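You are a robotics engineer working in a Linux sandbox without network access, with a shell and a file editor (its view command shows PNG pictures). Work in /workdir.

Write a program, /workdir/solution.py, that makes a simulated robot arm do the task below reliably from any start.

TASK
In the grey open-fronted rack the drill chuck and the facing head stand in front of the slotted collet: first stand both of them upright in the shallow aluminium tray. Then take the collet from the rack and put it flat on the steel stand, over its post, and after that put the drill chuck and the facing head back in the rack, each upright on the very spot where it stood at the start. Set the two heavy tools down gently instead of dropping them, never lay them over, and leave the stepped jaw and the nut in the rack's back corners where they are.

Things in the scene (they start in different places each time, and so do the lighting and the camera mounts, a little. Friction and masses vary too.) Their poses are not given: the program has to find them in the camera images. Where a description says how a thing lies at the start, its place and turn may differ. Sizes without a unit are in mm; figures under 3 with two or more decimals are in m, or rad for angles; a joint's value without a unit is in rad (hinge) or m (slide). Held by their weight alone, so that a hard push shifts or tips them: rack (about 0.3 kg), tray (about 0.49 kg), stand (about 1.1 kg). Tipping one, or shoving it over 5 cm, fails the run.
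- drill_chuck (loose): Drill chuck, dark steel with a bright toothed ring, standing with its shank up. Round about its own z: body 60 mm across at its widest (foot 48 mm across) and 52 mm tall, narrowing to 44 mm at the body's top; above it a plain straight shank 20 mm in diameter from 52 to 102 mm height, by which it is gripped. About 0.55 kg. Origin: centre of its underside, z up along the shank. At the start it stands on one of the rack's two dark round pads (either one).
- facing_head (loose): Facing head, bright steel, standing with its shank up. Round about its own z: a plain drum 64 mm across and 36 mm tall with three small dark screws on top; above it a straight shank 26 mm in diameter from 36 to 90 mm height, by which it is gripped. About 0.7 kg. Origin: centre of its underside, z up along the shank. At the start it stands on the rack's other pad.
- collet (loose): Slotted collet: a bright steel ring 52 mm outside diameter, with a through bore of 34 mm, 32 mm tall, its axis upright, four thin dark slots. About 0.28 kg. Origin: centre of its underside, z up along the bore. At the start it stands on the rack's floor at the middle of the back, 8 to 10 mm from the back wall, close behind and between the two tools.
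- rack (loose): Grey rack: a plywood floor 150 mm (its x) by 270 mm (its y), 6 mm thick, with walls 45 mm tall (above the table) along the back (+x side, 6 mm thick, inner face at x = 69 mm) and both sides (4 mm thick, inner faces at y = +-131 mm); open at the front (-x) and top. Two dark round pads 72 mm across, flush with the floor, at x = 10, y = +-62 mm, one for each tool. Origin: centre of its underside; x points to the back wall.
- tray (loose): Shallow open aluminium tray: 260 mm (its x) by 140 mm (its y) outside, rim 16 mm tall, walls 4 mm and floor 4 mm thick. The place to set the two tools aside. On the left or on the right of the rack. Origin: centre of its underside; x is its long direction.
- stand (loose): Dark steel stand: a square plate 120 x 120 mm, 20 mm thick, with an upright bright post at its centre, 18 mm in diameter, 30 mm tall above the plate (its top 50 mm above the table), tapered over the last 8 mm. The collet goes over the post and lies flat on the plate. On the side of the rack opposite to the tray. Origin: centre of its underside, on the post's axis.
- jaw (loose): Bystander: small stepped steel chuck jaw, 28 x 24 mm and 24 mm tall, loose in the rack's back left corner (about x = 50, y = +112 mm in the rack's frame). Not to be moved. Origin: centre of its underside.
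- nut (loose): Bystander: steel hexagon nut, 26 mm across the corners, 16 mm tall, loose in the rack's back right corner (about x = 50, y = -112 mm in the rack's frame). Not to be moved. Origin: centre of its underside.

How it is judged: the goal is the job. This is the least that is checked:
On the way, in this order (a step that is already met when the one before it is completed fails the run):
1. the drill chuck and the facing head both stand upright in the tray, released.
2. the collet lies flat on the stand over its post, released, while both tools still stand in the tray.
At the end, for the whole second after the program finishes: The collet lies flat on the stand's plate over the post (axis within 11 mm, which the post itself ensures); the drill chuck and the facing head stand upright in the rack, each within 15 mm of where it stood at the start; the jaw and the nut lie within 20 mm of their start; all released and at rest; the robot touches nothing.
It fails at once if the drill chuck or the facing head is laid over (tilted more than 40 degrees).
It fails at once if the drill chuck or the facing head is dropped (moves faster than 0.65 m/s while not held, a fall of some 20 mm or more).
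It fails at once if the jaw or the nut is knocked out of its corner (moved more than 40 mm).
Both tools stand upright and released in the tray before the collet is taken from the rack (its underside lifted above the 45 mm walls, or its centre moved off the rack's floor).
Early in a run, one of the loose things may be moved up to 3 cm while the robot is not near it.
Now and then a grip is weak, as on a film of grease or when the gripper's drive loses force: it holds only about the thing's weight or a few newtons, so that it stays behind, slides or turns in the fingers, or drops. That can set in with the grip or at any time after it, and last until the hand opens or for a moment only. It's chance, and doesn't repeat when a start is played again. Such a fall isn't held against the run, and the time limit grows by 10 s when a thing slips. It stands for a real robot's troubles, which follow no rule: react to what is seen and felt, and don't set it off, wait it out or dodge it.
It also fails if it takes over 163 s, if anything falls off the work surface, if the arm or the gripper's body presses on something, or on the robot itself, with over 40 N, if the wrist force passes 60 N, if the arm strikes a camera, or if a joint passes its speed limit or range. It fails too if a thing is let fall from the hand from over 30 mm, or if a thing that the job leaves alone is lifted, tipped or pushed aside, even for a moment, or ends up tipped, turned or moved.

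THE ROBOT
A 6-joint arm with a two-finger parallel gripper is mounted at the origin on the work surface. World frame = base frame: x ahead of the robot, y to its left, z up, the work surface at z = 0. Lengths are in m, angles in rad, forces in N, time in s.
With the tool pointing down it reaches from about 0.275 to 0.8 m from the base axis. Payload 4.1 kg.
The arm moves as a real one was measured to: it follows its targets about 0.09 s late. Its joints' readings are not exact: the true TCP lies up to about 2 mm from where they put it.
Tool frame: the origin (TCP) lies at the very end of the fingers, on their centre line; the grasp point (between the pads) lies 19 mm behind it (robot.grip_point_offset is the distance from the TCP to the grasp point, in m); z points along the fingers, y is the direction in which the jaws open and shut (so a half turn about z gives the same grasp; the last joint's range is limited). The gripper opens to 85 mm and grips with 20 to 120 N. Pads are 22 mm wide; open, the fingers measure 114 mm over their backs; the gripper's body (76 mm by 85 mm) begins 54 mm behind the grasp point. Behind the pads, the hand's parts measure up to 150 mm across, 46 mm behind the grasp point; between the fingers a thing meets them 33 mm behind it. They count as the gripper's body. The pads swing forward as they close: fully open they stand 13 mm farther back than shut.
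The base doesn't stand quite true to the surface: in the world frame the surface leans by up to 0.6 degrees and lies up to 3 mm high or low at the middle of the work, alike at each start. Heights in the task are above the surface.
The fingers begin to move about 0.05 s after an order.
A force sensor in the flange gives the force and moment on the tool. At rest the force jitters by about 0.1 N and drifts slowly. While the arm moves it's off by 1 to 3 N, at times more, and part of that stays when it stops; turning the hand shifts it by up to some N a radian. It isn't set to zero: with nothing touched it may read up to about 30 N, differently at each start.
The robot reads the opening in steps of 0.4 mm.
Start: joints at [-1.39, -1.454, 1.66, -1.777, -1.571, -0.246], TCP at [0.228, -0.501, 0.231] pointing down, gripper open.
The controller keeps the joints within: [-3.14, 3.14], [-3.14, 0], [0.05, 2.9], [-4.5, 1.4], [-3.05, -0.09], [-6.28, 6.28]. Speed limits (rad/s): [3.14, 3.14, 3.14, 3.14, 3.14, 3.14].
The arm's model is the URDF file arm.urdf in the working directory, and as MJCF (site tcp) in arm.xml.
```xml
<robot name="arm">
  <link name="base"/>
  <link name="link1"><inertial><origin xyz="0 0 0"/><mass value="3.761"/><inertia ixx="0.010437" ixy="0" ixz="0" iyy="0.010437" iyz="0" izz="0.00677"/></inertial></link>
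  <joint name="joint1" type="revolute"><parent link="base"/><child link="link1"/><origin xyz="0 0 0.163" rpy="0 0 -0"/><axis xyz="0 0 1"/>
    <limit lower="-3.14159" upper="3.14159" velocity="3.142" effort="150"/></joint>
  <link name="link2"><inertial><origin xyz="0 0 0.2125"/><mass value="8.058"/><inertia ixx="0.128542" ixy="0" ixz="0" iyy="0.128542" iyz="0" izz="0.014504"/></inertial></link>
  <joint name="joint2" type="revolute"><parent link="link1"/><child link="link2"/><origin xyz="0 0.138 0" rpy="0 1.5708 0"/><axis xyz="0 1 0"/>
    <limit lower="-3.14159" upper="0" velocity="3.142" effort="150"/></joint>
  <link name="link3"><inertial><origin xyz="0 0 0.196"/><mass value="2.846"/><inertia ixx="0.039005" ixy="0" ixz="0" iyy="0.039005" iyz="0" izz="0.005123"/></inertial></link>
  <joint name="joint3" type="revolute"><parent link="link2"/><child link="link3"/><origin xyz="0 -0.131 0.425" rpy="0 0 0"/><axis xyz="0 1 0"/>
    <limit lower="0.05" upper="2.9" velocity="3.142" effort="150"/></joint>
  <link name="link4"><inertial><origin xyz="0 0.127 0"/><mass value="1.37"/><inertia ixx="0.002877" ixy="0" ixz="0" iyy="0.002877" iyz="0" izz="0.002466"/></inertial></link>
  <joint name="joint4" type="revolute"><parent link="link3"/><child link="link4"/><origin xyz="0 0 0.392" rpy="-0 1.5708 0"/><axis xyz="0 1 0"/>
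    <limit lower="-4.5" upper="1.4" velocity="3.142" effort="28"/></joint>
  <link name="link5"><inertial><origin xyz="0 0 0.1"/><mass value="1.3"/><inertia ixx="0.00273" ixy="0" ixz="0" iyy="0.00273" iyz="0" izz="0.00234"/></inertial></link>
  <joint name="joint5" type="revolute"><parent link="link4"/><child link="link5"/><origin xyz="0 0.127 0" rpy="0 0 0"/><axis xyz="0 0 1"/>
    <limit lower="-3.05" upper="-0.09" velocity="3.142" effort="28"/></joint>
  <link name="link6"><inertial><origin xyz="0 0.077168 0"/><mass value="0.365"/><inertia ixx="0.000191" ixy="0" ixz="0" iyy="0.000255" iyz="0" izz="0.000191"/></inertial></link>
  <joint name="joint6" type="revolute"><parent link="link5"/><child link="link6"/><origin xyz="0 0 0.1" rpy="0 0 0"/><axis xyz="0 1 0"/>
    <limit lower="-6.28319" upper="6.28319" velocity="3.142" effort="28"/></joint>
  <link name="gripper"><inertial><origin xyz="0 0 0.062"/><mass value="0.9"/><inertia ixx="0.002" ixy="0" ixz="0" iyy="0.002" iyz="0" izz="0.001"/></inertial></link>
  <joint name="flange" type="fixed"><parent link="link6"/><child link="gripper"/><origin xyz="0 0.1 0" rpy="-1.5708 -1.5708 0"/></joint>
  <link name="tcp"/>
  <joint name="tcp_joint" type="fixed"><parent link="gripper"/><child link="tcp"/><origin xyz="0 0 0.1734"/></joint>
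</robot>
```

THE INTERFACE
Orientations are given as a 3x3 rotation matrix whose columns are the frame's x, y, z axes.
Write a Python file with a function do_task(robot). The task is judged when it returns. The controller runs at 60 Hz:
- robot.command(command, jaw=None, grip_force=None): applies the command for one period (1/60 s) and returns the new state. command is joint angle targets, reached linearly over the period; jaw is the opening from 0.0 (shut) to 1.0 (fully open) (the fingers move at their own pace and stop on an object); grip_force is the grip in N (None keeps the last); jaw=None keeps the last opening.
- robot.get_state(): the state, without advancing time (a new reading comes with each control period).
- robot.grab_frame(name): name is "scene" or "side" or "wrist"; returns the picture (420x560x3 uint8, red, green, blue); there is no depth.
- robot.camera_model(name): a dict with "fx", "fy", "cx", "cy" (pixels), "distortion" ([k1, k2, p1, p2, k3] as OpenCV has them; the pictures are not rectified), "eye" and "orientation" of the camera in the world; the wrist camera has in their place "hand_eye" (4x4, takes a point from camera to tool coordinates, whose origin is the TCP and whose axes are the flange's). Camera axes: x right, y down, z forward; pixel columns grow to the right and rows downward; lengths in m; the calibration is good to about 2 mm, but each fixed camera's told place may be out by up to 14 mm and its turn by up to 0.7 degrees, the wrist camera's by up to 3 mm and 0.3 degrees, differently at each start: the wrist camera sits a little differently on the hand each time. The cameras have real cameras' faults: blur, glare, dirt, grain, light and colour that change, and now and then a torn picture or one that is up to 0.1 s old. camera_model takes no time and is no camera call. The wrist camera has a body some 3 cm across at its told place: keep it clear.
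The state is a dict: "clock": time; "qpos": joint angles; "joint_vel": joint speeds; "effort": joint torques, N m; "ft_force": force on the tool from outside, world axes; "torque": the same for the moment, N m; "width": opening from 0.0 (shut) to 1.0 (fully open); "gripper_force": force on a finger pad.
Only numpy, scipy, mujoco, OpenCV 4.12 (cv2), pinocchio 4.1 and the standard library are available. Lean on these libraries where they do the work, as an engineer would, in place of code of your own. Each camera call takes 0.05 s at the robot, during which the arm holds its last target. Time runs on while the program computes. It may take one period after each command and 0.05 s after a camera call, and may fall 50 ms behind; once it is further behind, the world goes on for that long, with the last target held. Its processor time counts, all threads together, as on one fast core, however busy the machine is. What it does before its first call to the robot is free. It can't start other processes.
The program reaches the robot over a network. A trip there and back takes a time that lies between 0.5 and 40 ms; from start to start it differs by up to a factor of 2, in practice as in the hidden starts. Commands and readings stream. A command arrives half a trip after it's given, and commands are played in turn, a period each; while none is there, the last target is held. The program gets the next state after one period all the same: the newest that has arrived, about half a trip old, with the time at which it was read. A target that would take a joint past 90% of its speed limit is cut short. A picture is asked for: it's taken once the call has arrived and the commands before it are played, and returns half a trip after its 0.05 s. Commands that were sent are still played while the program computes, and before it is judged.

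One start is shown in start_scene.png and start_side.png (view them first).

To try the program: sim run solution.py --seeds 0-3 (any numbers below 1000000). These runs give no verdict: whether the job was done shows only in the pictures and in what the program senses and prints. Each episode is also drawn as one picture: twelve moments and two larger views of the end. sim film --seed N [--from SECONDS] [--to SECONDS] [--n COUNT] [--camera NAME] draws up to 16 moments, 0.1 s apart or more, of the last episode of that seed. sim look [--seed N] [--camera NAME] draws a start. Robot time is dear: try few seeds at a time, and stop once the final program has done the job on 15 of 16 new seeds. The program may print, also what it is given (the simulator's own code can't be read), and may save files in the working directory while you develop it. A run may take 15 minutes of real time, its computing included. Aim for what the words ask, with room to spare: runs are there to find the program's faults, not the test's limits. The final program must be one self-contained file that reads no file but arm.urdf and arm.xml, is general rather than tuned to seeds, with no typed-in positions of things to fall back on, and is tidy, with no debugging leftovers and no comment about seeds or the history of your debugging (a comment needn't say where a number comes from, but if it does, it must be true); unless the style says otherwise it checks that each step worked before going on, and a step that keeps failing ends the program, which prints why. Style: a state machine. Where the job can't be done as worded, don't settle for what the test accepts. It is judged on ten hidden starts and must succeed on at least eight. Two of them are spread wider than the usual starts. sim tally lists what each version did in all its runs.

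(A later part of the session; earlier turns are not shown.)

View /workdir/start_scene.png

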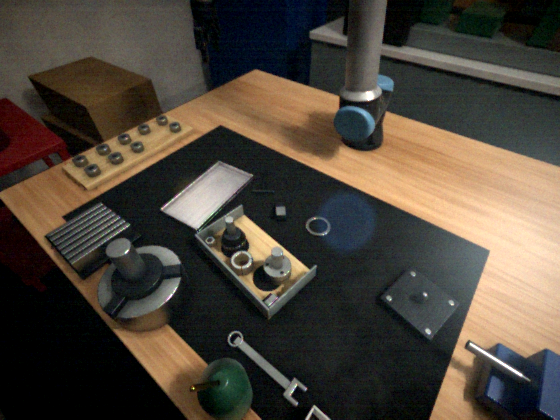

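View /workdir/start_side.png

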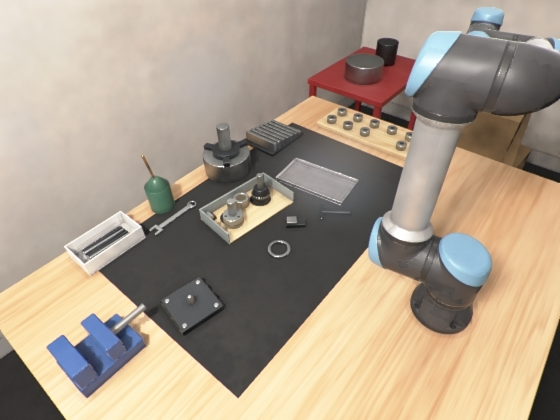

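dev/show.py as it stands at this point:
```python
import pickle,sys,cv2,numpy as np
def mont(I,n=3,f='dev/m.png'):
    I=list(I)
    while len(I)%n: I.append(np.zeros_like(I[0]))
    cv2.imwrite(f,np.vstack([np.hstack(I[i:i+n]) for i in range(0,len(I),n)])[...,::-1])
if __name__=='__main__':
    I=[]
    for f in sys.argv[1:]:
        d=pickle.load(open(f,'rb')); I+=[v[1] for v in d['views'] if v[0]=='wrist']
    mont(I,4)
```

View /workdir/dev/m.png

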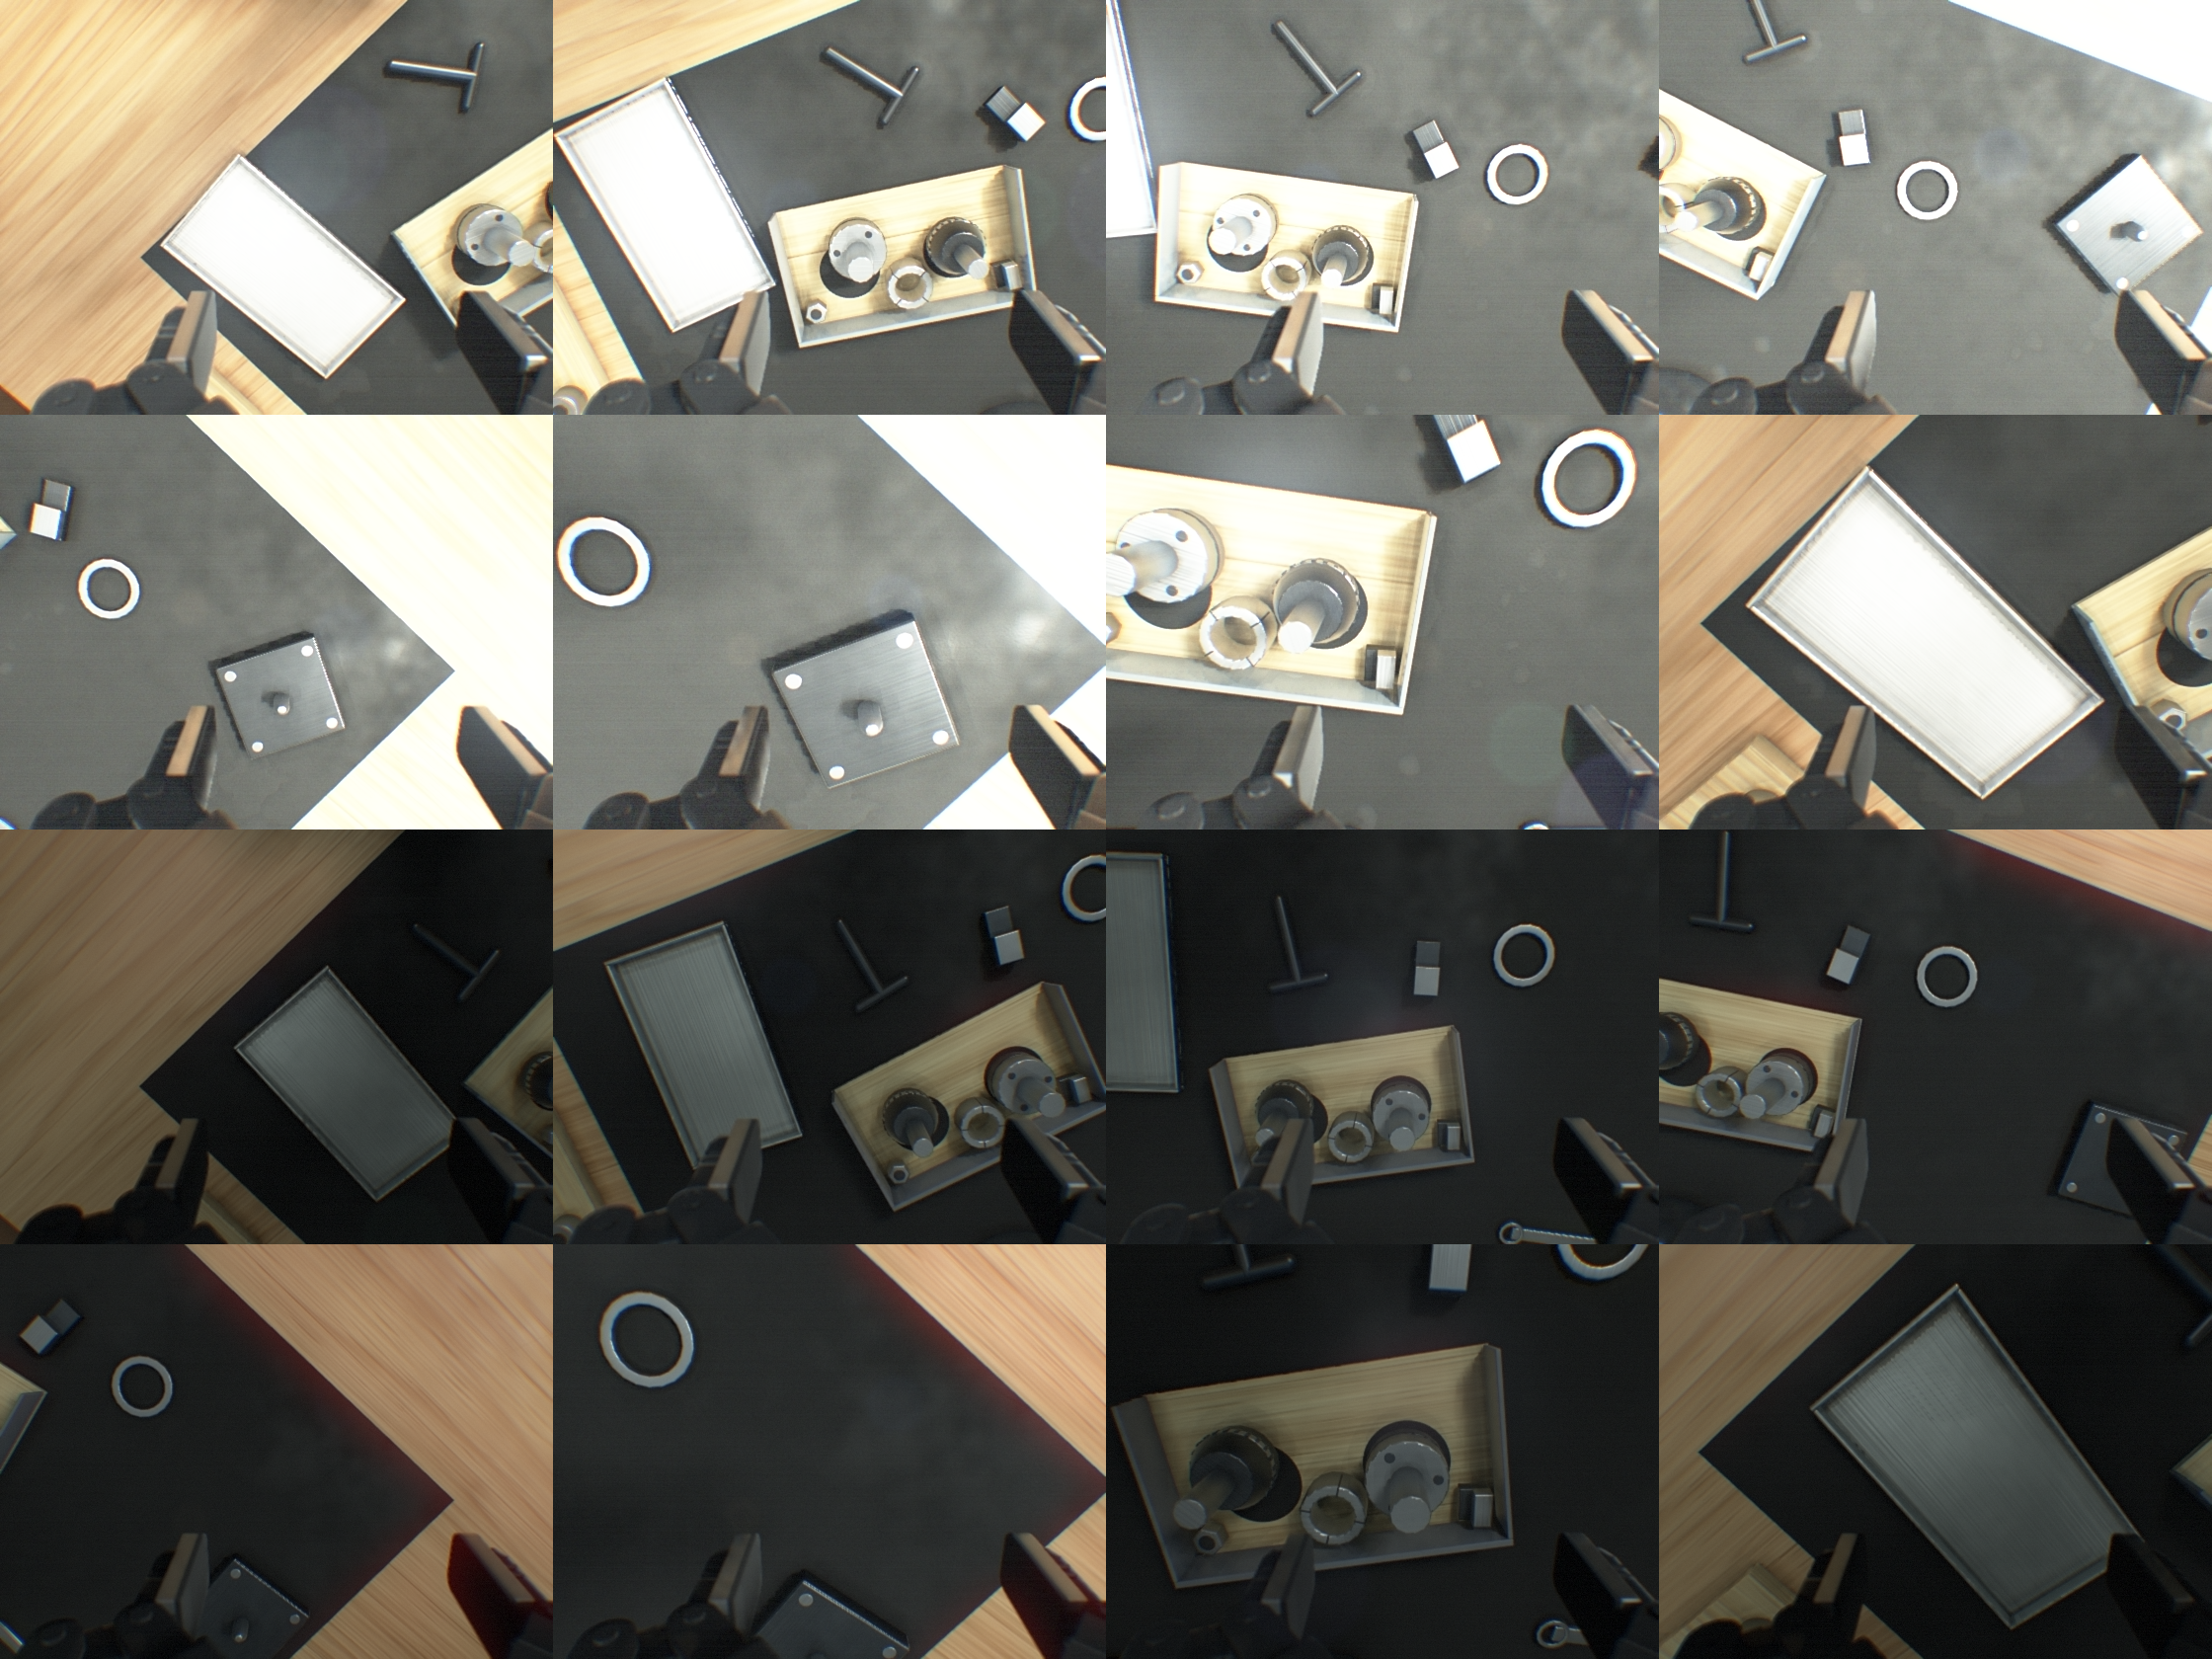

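```bash
cd /workdir; python3 -c "
import sys; sys.path.insert(0,'dev')
from show import *
import glob
I=[]
for f in sorted(glob.glob('dev/s_*.pkl')):
    d=pickle.load(open(f,'rb')); V=[v for v in d['views'] if v[0]!='wrist']
    for v in (V[0],V[2],V[1],V[3]):
        c=(235,225) if v[0]=='scene' else (275,190)
        I.append(cv2.resize(v[1][c[1]-70:c[1]+70,c[0]-80:c[0]+80],None,fx=3,fy=3,interpolation=cv2.INTER_CUBIC))
mont(I,4)"
```

View /workdir/dev/m.png

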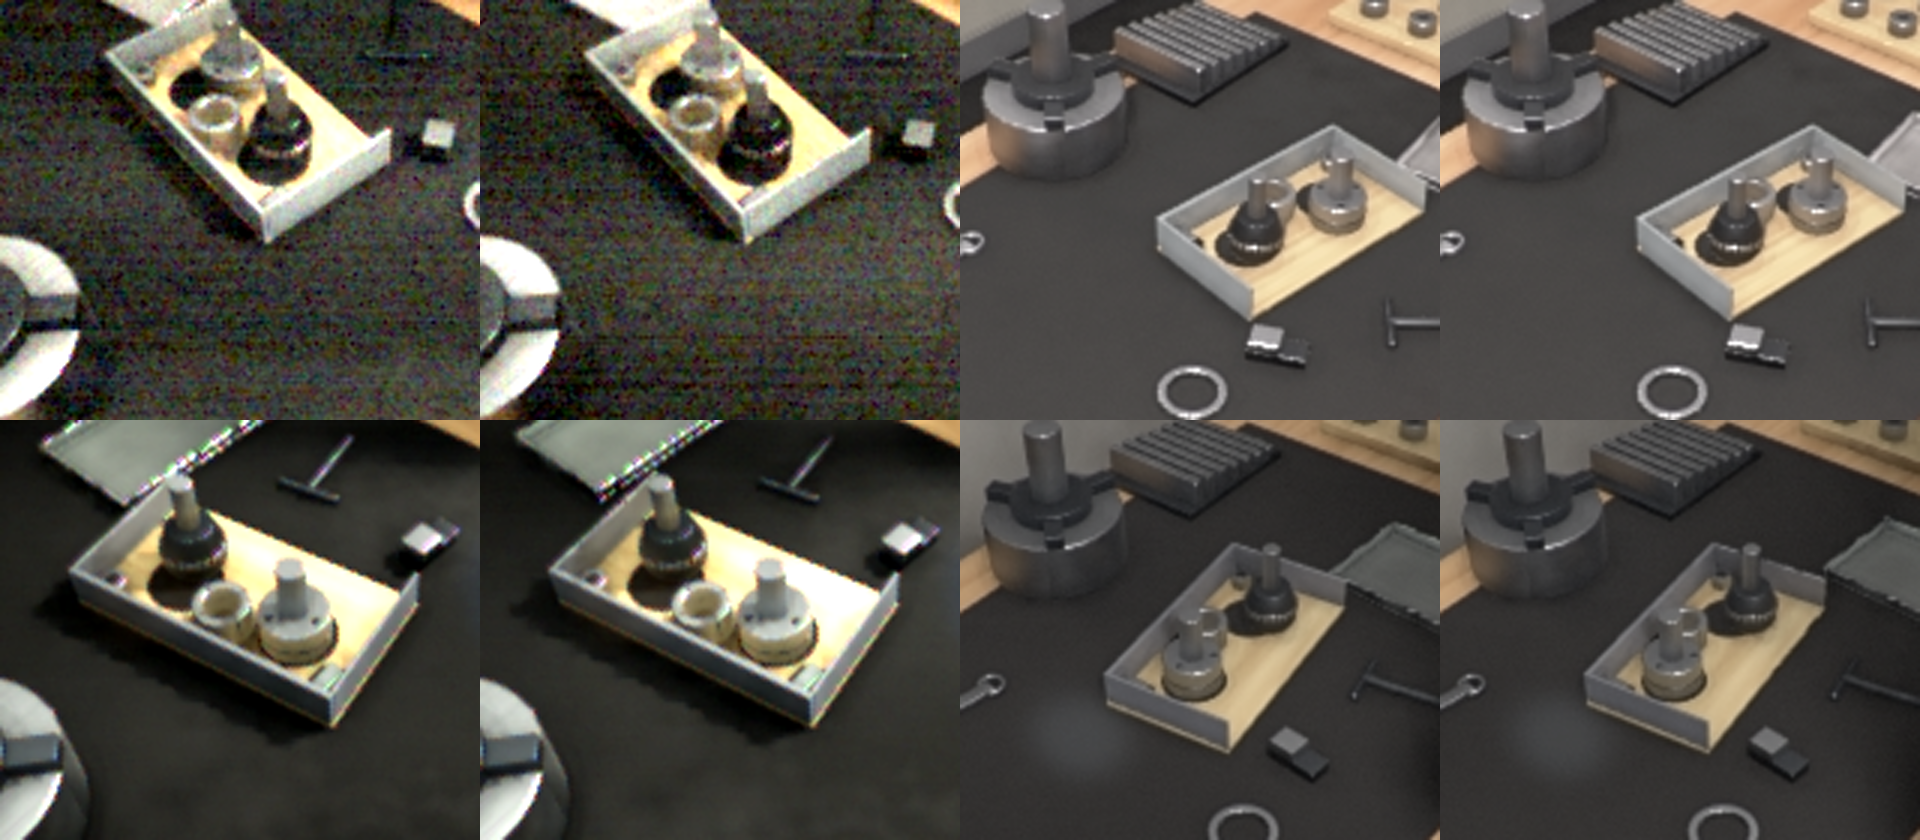

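```bash
cd /workdir; python3 -c "
import sys; sys.path.insert(0,'dev')
from show import *
import glob
D=[pickle.load(open(f,'rb')) for f in sorted(glob.glob('dev/s_*.pkl'))]
W=[[v[1] for v in d['views'] if v[0]=='wrist'] for d in D]
g=lambda im,a:(255*(im/255.)**a).astype('uint8')
z=lambda im,x,y:cv2.resize(im[y:y+240,x:x+300],None,fx=3,fy=3,interpolation=cv2.INTER_CUBIC)
mont([z(W[0][6],0,50),z(g(W[1][6],.5),40,110),z(W[0][5],180,170),z(g(W[1][7],.6),160,30)],2)"
```

View /workdir/dev/m.png

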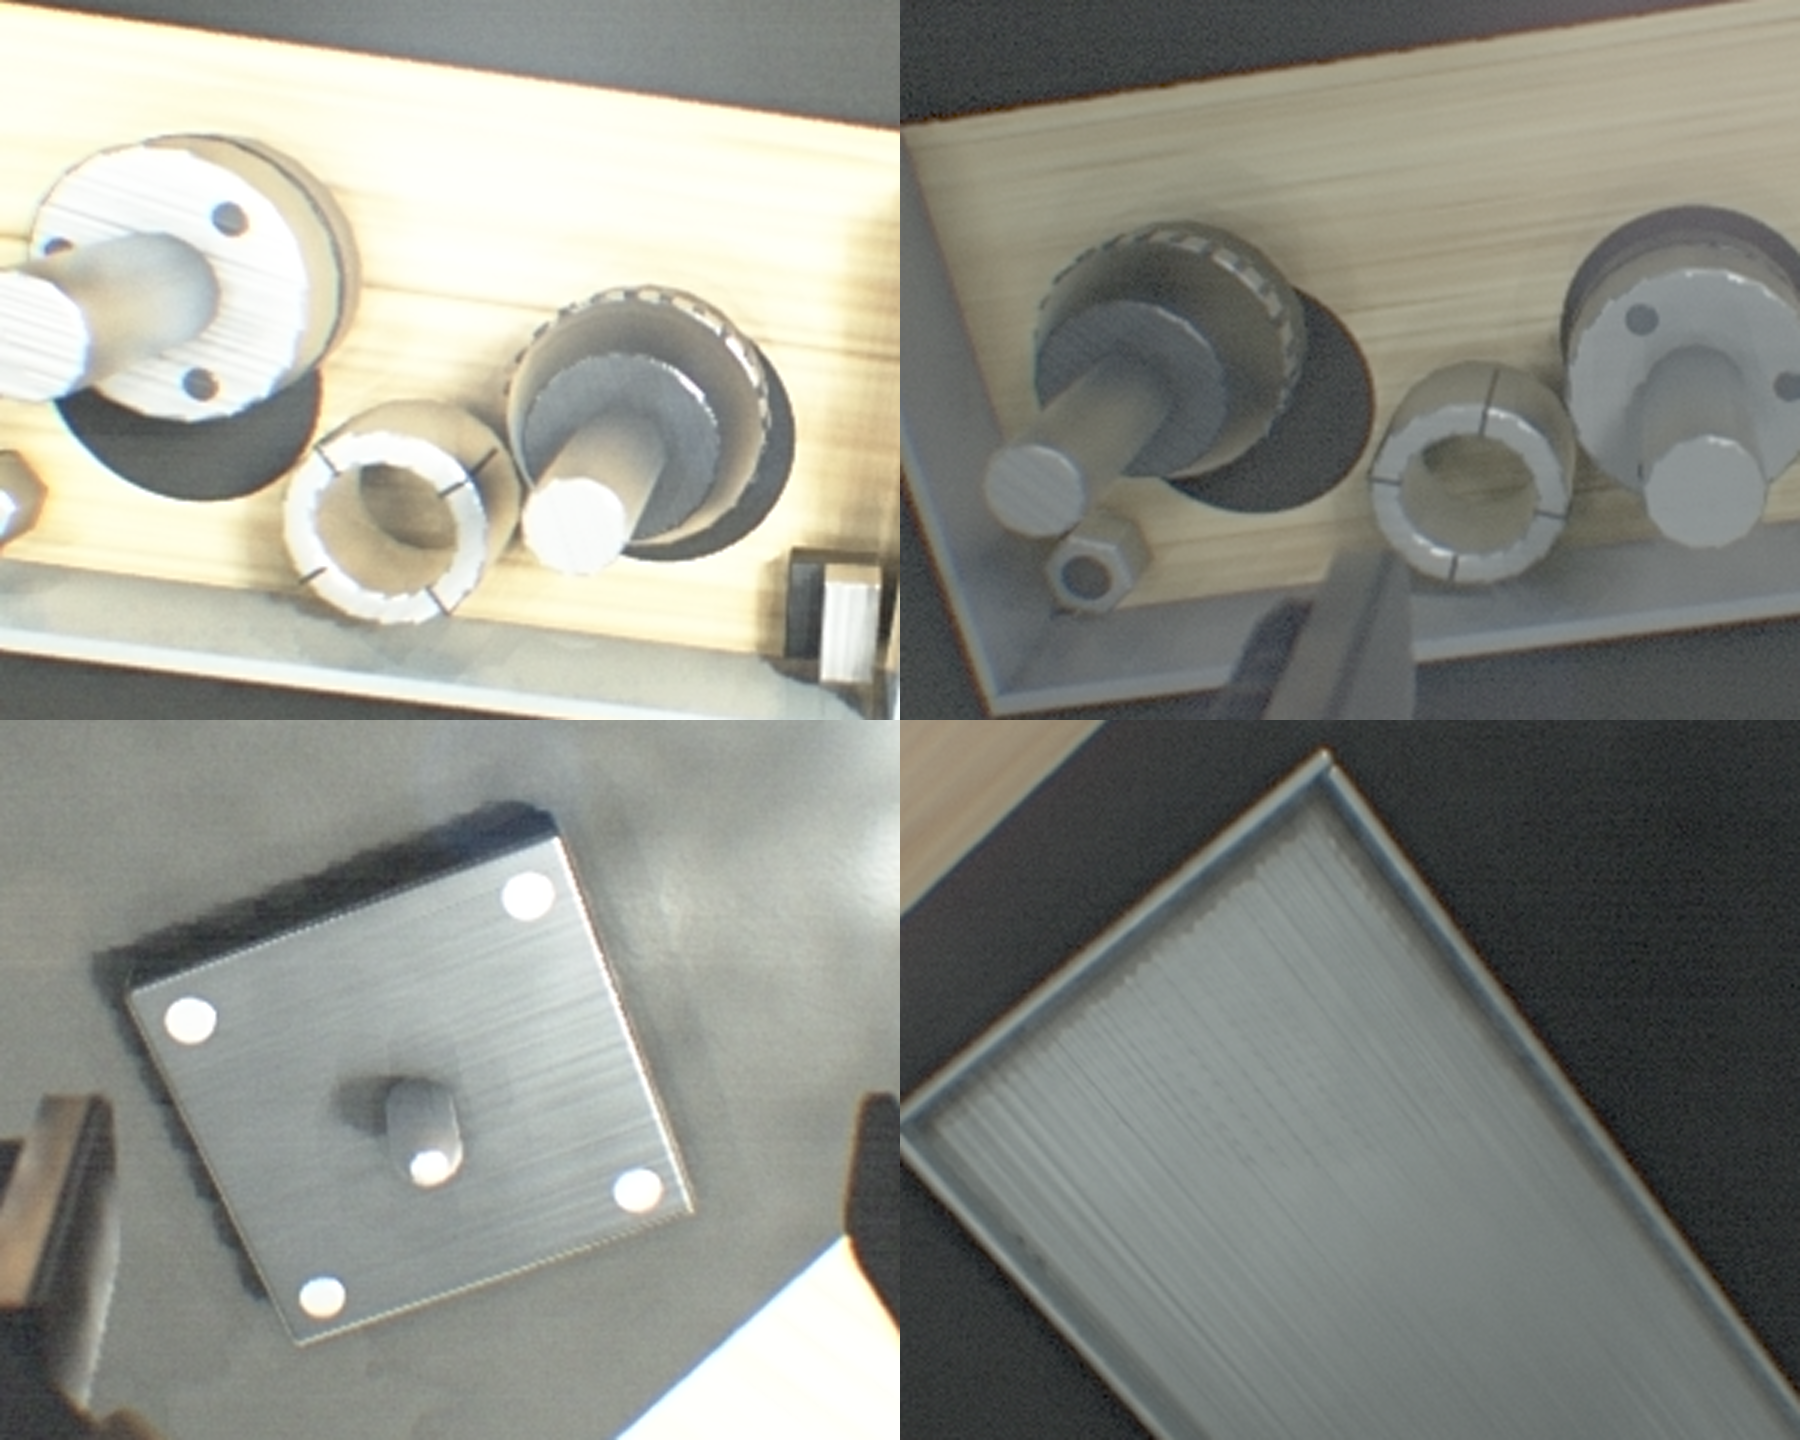

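```bash
cd /workdir; cat > dev/vision.py <<'E'
import cv2
import mujoco
import numpy as np
from scipy.optimize import least_squares
from scipy.spatial.transform import Rotation

cv2.setNumThreads(1)

MM = 1e-3
UP = np.array([0.0, 0.0, 1.0])


# ---------------------------------------------------------------- geometry

def frame(pose):
    """4x4 transform of a pose (x, y, z, tilt about x, tilt about y, yaw)."""
    t = np.eye(4)
    t[:3, :3] = Rotation.from_euler("zyx", pose[:2:-1]).as_matrix()
    t[:3, 3] = pose[:3]
    return t


def apply(t, points):
    return points @ t[:3, :3].T + t[:3, 3]


def upright(position, yaw=0.0):
    return np.array([*position, 0.0, 0.0, yaw])


def bearing(position):
    return np.arctan2(position[1], position[0])


def heading(angle):
    return np.array([np.cos(angle), np.sin(angle), 0.0])


def wrap(angle, period=2 * np.pi):
    return (angle + period / 2) % period - period / 2


def gap(a, b):
    """Horizontal distance."""
    return np.hypot(a[0] - b[0], a[1] - b[1])


# ---------------------------------------------------------------- edge models (mm)

def polyline(corners, z, step=6.0):
    """Rows of (point, tangent) along a level polyline."""
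    rows = []
    for a, b in zip(corners, corners[1:]):
        rows.append(segment(np.array([*a, z], float), np.array([*b, z], float), step))
    return np.vstack(rows)


def segment(a, b, step):
    length = np.linalg.norm(b - a)
    count = max(1, round(length / step))
    points = a + np.outer((np.arange(count) + 0.5) / count, b - a)
    return np.hstack([points, np.tile((b - a) / length, (count, 1))])


def rectangle(x, y, z, step=6.0):
    return polyline([(x, y), (-x, y), (-x, -y), (x, -y), (x, y)], z, step)


def circle(radius, z, count, x=0.0, y=0.0):
    a = np.arange(count) * 2 * np.pi / count
    c, s = np.cos(a), np.sin(a)
    return np.c_[x + radius * c, y + radius * s, 0 * a + z, -s, c, 0 * a]


class Fixture:
    """A thing known by level edges that show from anywhere above it."""

    def __init__(self, name, floor, yaws, *edges):
        self.name, self.floor, self.yaws = name, floor * MM, np.radians(yaws)
        rows = np.vstack(edges)
        self.points, self.tangents = rows[:, :3] * MM, rows[:, 3:]

    def edges(self, eye):
        return self.points, self.tangents


class Part:
    """A round thing: its (radius, height) outline, its sharp rims and how it is gripped."""

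    def __init__(self, name, outline, rims, mass, grip_height, grip_width, bore=0.0):
        self.name, self.weight, self.bore = name, mass * 9.81, bore * MM
        self.grip_height, self.grip_width = grip_height * MM, grip_width * MM
        self.outline = np.array(outline, float) * MM
        self.radius, self.height = self.outline.max(axis=0)
        self.rims = np.vstack([circle(r, z, count) for r, z, count in rims])
        self.rims[:, :3] *= MM

    def edges(self, eye):
        """The rims and flank silhouettes that show from an eye in the part's frame."""
        rows = [self.rims]
        for (r0, z0), (r1, z1) in zip(self.outline, self.outline[1:]):
            if r0 == r1 and np.hypot(*eye[:2]) > 1.5 * r0:
                for side in (-1, 1):
                    out = r0 * heading(bearing(eye) + side * np.arccos(r0 / np.hypot(*eye[:2])))
                    rows.append(segment(out + z0 * UP, out + z1 * UP, 7 * MM))
        rows = np.vstack(rows)
        points = rows[:, :3]
        levels = np.arange(0.5 * MM, self.height, 2 * MM)
        rise = (levels - points[:, 2:]) / (eye[2] - points[:, 2:])
        sight = points[:, None, :2] + rise[..., None] * (eye - points)[:, None, :2]
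        reach = np.linalg.norm(sight, axis=2)
        solid = np.interp(levels, self.outline[:, 1], self.outline[:, 0])
        hidden = (rise > 0) & (reach < solid - 0.3 * MM) & (reach > self.bore + 0.3 * MM)
        rows = rows[~hidden.any(axis=1)]
        return rows[:, :3], rows[:, 3:]


RACK = Fixture("rack", 6, np.arange(-60, 61, 3),
               polyline([(-75, 135), (75, 135), (75, -135), (-75, -135)], 45),
               polyline([(-75, 131), (69, 131), (69, -131), (-75, -131)], 45, 12),
               polyline([(-75, 131), (-75, -131)], 6, 4))
TRAY = Fixture("tray", 4, np.arange(-90, 90, 3),
               rectangle(130, 70, 16), rectangle(126, 66, 16, 12))
STAND = Fixture("stand", 20, np.arange(-45, 45, 3), rectangle(60, 60, 20),
                *[circle(6, 21, 14, x, y) for x in (-47, 47) for y in (-47, 47)])
CHUCK = Part("drill chuck",
             [(24, 0), (30, 10), (30, 22), (28.5, 34), (22, 52), (10, 52), (10, 102)],
             [(30, 18, 36), (22, 52, 36), (10, 102, 36)],
             mass=0.55, grip_height=79, grip_width=20)
HEAD = Part("facing head", [(32, 0), (32, 36), (13, 36), (13, 90)],
            [(32, 0, 24), (32, 36, 48), (13, 36, 16), (13, 90, 36)],
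            mass=0.7, grip_height=66, grip_width=26)
COLLET = Part("collet", [(26, 0), (26, 32)],
              [(26, 0, 24), (26, 32, 48), (17, 32, 40)],
              mass=0.28, grip_height=23, grip_width=52, bore=17)


# ---------------------------------------------------------------- vision

# Where the open fingers show in the wrist picture, with a margin (pixels).
OPEN_FINGERS = [np.array([(10, 420), (40, 370), (120, 345), (175, 278), (232, 278), (232, 370),
                          (262, 420)]),
                np.array([(445, 278), (505, 278), (560, 335), (560, 420), (490, 420), (445, 355)])]


def edge_field(image):
    """Edge direction per pixel as (cos, sin) of twice its angle; length 1 on a clear edge.

    The field is scaled by the local contrast, so it hardly depends on the light."""
    image = cv2.GaussianBlur(image, (0, 0), 0.9)
    gx = cv2.Sobel(image, cv2.CV_32F, 1, 0, scale=1 / 8)
    gy = cv2.Sobel(image, cv2.CV_32F, 0, 1, scale=1 / 8)
    add = np.ones((1, 3), np.float32)
    xx, yy, xy = (cv2.transform(v, add) for v in (gx * gx, gy * gy, gx * gy))
    power = xx + yy
    grain = np.median(power[::3, ::3][power[::3, ::3] > 0])
    scale = cv2.dilate(power, np.ones((5, 5))) + 8 * grain + 0.002
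    return np.dstack([(xx - yy) / scale, 2 * xy / scale])


def sample(field, pixels):
    return cv2.remap(field, pixels.astype(np.float32), None, cv2.INTER_LINEAR)


def doubled(normals):
    x, y = normals[..., 0], normals[..., 1]
    return np.stack([x * x - y * y, 2 * x * y], axis=-1)


class Camera:
    """The wrist camera (which has no distortion), with a correction to its told mount."""

    def __init__(self, model):
        self.focal = np.array([model["fx"], model["fy"]])
        self.centre = np.array([model["cx"], model["cy"]])
        self.hand_eye = np.array(model["hand_eye"])
        self.correction = np.zeros(6)

    def pixels(self, points):
        return points[..., :2] / np.maximum(points[..., 2:], 0.01) * self.focal + self.centre


class View:
    """A wrist picture and the tool pose it was taken from."""

    def __init__(self, camera, picture, tool, fingers=OPEN_FINGERS):
        self.camera, self.tool = camera, tool
        self.image = np.sqrt(picture.astype(np.float32) + 4)
        self.clear = np.zeros(picture.shape[:2], np.float32)
        self.clear[3:-3, 3:-3] = 1
        cv2.fillPoly(self.clear, fingers, 0)
        self.field = edge_field(self.image) * self.clear[..., None]
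        self.soft_field = cv2.GaussianBlur(self.field, (0, 0), 1.3) * 1.6

    def pose(self, correction=None):
        correction = self.camera.correction if correction is None else correction
        return self.tool @ self.camera.hand_eye @ frame(correction)

    def project(self, points):
        return self.camera.pixels(apply(np.linalg.inv(self.pose()), points))

    def outline(self, shape, pose):
        """A shape's edge points in its own frame, their pixels and the edges' image normals."""
        t = frame(pose)
        points, tangents = shape.edges(apply(np.linalg.inv(t), self.pose()[:3, 3]))
        pixels = self.project(apply(t, points))
        along = self.project(apply(t, points + MM * tangents)) - pixels
        along /= np.linalg.norm(along, axis=1, keepdims=True) + 1e-9
        return points, pixels, along[:, ::-1] * (1, -1)


def support(shape, pose, views):
    """How well the pictures bear a pose out: about 0 for nothing there, 1 for every edge seen."""
    total = seen = count = 0.0
    for view in views:
        _, pixels, normals = view.outline(shape, pose)
        total += (sample(view.soft_field, pixels[None])[0] * doubled(normals)).sum()
        seen += sample(view.clear, pixels[None]).sum()
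        count += len(pixels)
    return total / max(seen, 0.7 * count / len(views))


POSE_SLACK = np.array([20 * MM, 20 * MM, 4 * MM, 0.006, 0.006, 0.2])
MOUNT_SLACK = np.array([2 * MM] * 3 + [0.003] * 3)


def align(things, views, reaches=(5, 3, 2), slack=POSE_SLACK, calibrate=False):
    """Pull the edges of (shape, pose) pairs onto the pictures' edges; returns the new poses.

    With calibrate, the camera's mount is corrected along with them."""
    camera = views[0].camera
    prior = np.concatenate([pose for _, pose in things] + [np.zeros(6)] * calibrate)
    scale = np.concatenate([slack] * len(things) + [MOUNT_SLACK] * calibrate)
    x = prior.copy()
    for reach in reaches:
        steps = np.arange(-reach, reach + 0.1, 0.25)
        matches = []
        for i, (shape, _) in enumerate(things):
            for j, view in enumerate(views):
                points, pixels, normals = view.outline(shape, x[6 * i:6 * i + 6])
                probes = pixels[:, None] + steps[:, None] * normals[:, None]
                response = (sample(view.field, probes) * doubled(normals)[:, None]).sum(axis=2)
                best = (response * np.exp(-0.5 * (steps / reach) ** 2)).argmax(axis=1)
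                strength = response[np.arange(len(best)), best]
                ok = strength > 0.15
                targets = probes[np.arange(len(best)), best]
                matches.append((i, j, points[ok], targets[ok], normals[ok] * strength[ok, None]))

        def residuals(z):
            v = prior + z * scale
            to_camera = [np.linalg.inv(view.pose(v[-6:] if calibrate else None)) for view in views]
            frames = [frame(v[6 * i:6 * i + 6]) for i in range(len(things))]
            errors = np.concatenate([
                ((camera.pixels(apply(to_camera[j] @ frames[i], points)) - targets) * n).sum(axis=1)
                for i, j, points, targets, n in matches])
            return np.r_[errors / (1 + (errors / 0.8) ** 2) ** 0.25, z]

        x = prior + scale * least_squares(residuals, (x - prior) / scale, method="lm",
                                          ftol=1e-3, xtol=1e-3).x
        if calibrate:
            camera.correction = x[-6:]
    return list(x[:6 * len(things)].reshape(-1, 6))


def search(shape, guess, radius, views):
    """The best fitting pose of a shape within a radius of a guess, and its support."""
    tile = np.mgrid[-7:8, -7:8, 0:1].reshape(3, -1).T * 2 * MM
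    rings = int(np.ceil(radius / (30 * MM) - 0.5))
    found = []
    for centre in np.mgrid[-rings:rings + 1, -rings:rings + 1, 0:1].reshape(3, -1).T * 30 * MM:
        shifts = centre + tile
        shifts = shifts[np.linalg.norm(shifts, axis=1) <= radius]
        if not len(shifts):
            continue
        scores = 0.0
        for view in views:
            points, _, normals = view.outline(shape, guess + upright(centre))
            pixels = view.project(apply(frame(guess), points) + shifts[:, None])
            scores += np.einsum("knc,nc->k", sample(view.soft_field, pixels), doubled(normals))
        found.append((scores.max(), guess + upright(shifts[scores.argmax()])))
    found.sort(key=lambda item: -item[0])
    return best_fit(shape, [pose for _, pose in found[:2]], views)


def best_fit(shape, candidates, views):
    poses = [align([(shape, pose)], views)[0] for pose in candidates]
    return max(((pose, support(shape, pose, views)) for pose in poses), key=lambda fit: fit[1])


class Overview:
    """The edges of several views, laid out on a level grid over the arm's reach."""

    CELL = 2.5 * MM
    X, Y = np.meshgrid(np.arange(0.05, 0.90, CELL), np.arange(-0.72, 0.72, CELL))
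    REACH = (0.30, 0.80)

    def __init__(self, views):
        self.views = views

    def layer(self, z):
        total, cover = 0.0, 0.0
        for view in self.views:
            pixels = view.project(np.dstack([self.X, self.Y, np.full_like(self.X, z)]))
            clear = cv2.erode(sample(view.clear, pixels), np.ones((5, 5)))
            flat = sample(cv2.GaussianBlur(view.image, (0, 0), 0.8), pixels)
            total += edge_field(flat) * clear[..., None]
            cover += clear
        return cv2.GaussianBlur(total / np.maximum(cover, 1)[..., None], (0, 0), 0.8)

    def candidates(self, shape, count):
        """The poses, well apart, at which a fixture's edges match best."""
        levels = np.array([shape.points[:, 2].min(), shape.points[:, 2].max()])
        levels = levels if np.ptp(levels) > 5 * MM else levels[:1]
        level = np.abs(shape.points[:, 2:] - levels).argmin(axis=1)
        half = int(np.linalg.norm(shape.points[:, :2], axis=1).max() / self.CELL) + 2
        layers = np.dstack([self.layer(z) for z in levels])
        layers = np.pad(layers, ((half, half), (half, half), (0, 0)))
        rows, columns = self.X.shape
        best, best_yaw = np.zeros(self.X.shape), np.zeros(self.X.shape)
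        for yaw in shape.yaws:
            t = frame(upright((0, 0, 0), yaw))
            cells = np.rint(apply(t, shape.points)[:, :2] / self.CELL).astype(int) + half
            template = np.zeros((2 * half + 1, 2 * half + 1, len(levels), 2), np.float32)
            np.add.at(template, (cells[:, 1], cells[:, 0], level), -doubled(apply(t, shape.tangents)))
            score = cv2.matchTemplate(layers, template.reshape(2 * half + 1, 2 * half + 1, -1), cv2.TM_CCORR)
            best_yaw[score > best] = yaw
            best = np.maximum(best, score)
        distance = np.hypot(self.X, self.Y)
        best[(distance < self.REACH[0]) | (distance > self.REACH[1])] = 0
        poses = []
        for _ in range(count):
            at = np.unravel_index(best.argmax(), best.shape)
            poses.append(upright((self.X[at], self.Y[at], 0.0), best_yaw[at]))
            best[np.hypot(self.X - self.X[at], self.Y - self.Y[at]) < 0.03] = 0
        return poses
E
cat > dev/t1.py <<'E'
import sys,time,glob; sys.path.insert(0,'dev')
from show import *
from vision import *
np.set_printoptions(precision=4,suppress=True)
def draw(im,view,things):
    im=cv2.resize((255*(im/255.)**.7).astype('uint8'),None,fx=2,fy=2,interpolation=cv2.INTER_CUBIC)
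    for s,p in things:
        for u in view.outline(s,p)[1]:
            if abs(u).max()<2000: cv2.circle(im,tuple(np.rint(u*2+.5).astype(int).tolist()),1,(255,0,0),-1)
    return im
if __name__=='__main__':
  I=[]
  for f in sorted(glob.glob('dev/s_*.pkl')):
    d=pickle.load(open(f,'rb')); cam=Camera(d['cams']['wrist']); W=[v for v in d['views'] if v[0]=='wrist']
    t=time.time(); V=[View(cam,v[1],v[2]) for v in W]; print('views',time.time()-t)
    o=Overview(V[:5]); th=[]
    for s in (RACK,TRAY,STAND):
        t=time.time(); c=o.candidates(s,3); t1=time.time()
        r=[best_fit(s,[p],V[:5]) for p in c]; print(s.name,t1-t,time.time()-t1)
        for x in r: print('   ',*x)
        th.append((s,max(r,key=lambda x:x[1])[0]))
    R=frame(th[0][1]); VV=[V[1],V[2],V[6]]
    for y in (.062,-.062):
        r=[]
        for s in (CHUCK,HEAD):
            t=time.time(); p,sc=search(s,upright(apply(R,np.array([.0,y,.006]))),.05,VV); print(s.name,apply(np.linalg.inv(R),p[:3]),p[3:],sc,time.time()-t); r.append((sc,s,p))
        th.append(max(r,key=lambda x:x[0])[1:])
    p,sc=search(COLLET,upright(apply(R,np.array([.034,0,.006]))),.04,VV); print('collet',apply(np.linalg.inv(R),p[:3]),sc); th.append((COLLET,p))
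    I+=[draw(W[k][1],V[k],th) for k in (6,5,7)]
  mont([I[0],I[3],I[1],I[5]],2)
E
OMP_NUM_THREADS=1 python3 dev/t1.py
```

View /workdir/dev/m.png

```text
views 0.1167299747467041
rack 1.2510793209075928 0.07597780227661133
    [ 0.528  -0.1313  0.0017  0.0141 -0.0126 -0.1397] 0.6137732600672198
    [ 0.5225 -0.1693  0.0018 -0.0009 -0.0088 -0.1411] 0.38518949781273876
    [ 0.3277  0.3347 -0.003   0.0013 -0.0018  0.0075] 0.2860072391337283
tray 1.16398286819458 0.07863116264343262
    [ 0.3801 -0.3643 -0.0017 -0.0124 -0.0036  0.0965] 0.4163736349699079
    [ 0.5205 -0.1311  0.0045  0.0113 -0.0162  1.4307] 0.402243180837658
    [ 0.5508 -0.1345  0.0024  0.0048  0.0017  1.4136] 0.3337350986782706
stand 0.7342896461486816 0.06447625160217285
    [ 0.414   0.36   -0.0035 -0.0022 -0.0018 -0.4885] 0.615514667882462
    [ 0.3128  0.4207  0.0009  0.0016 -0.0002  0.0083] 0.16926395850989
    [ 0.5215 -0.0492 -0.0003  0.0034  0.0031 -0.1392] 0.174143650895778
drill chuck [-0.0012  0.0609  0.0008] [0.0026 0.003  0.0042] 0.44544894182293304 0.10973215103149414
facing head [-0.004   0.0609  0.0052] [ 0.0034 -0.0064 -0.1016] 0.29128428090644415 0.12210440635681152
drill chuck [-0.022  -0.0477  0.0038] [ 0.0022 -0.0025 -0.    ] 0.22686601084958202 0.10547137260437012
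facing head [-0.0192 -0.0475  0.0043] [-0.0024 -0.0057  0.1233] 0.5198011983212911 0.13074231147766113
collet [0.0351 0.0019 0.0023] 0.5122301207790716
views 0.1136467456817627
rack 1.3168907165527344 0.07945823669433594
    [ 0.5692 -0.0658 -0.     -0.0005 -0.0113  0.1379] 0.5919312684649266
    [ 0.3285  0.3318  0.0009 -0.0005 -0.0015  0.007 ] 0.3026196016313144
    [ 0.5745 -0.0944 -0.0049  0.0061 -0.0205  0.1423] 0.41870045233171443
tray 1.217921495437622 0.07670307159423828
    [ 0.5971 -0.0768 -0.0037  0.0032 -0.0018 -1.4179] 0.3545579283286518
    [ 0.4232 -0.3261  0.      0.0024 -0.0026 -0.0336] 0.44499765349294285
    [ 0.383   0.4171 -0.0067  0.003  -0.0003  0.0096] 0.2564923068774504
stand 0.7180955410003662 0.0692586898803711
    [ 0.5353  0.4059 -0.0021  0.0034  0.0042  0.0396] 0.6200062922127855
    [ 0.4905 -0.3183 -0.0015 -0.0081 -0.0041 -0.0257] 0.21219425710410247
    [ 0.3592 -0.315  -0.0059 -0.0014  0.0003 -0.0396] 0.23977934376470605
drill chuck [0.0063 0.0614 0.0085] [ 0.0052 -0.0024  0.0088] 0.25940467758030883 0.11567449569702148
facing head [0.0123 0.0614 0.0037] [ 0.0025 -0.0001 -0.0953] 0.5081507769026679 0.13356661796569824
drill chuck [-0.0146 -0.0671  0.0067] [ 0.0045  0.0043 -0.    ] 0.4560321602539989 0.11296677589416504
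facing head [-0.0146 -0.0649  0.0055] [-0.0012 -0.0002  0.0136] 0.23772974447928208 0.1216285228729248
collet [0.0349 0.0004 0.0026] 0.5213012981757932
```

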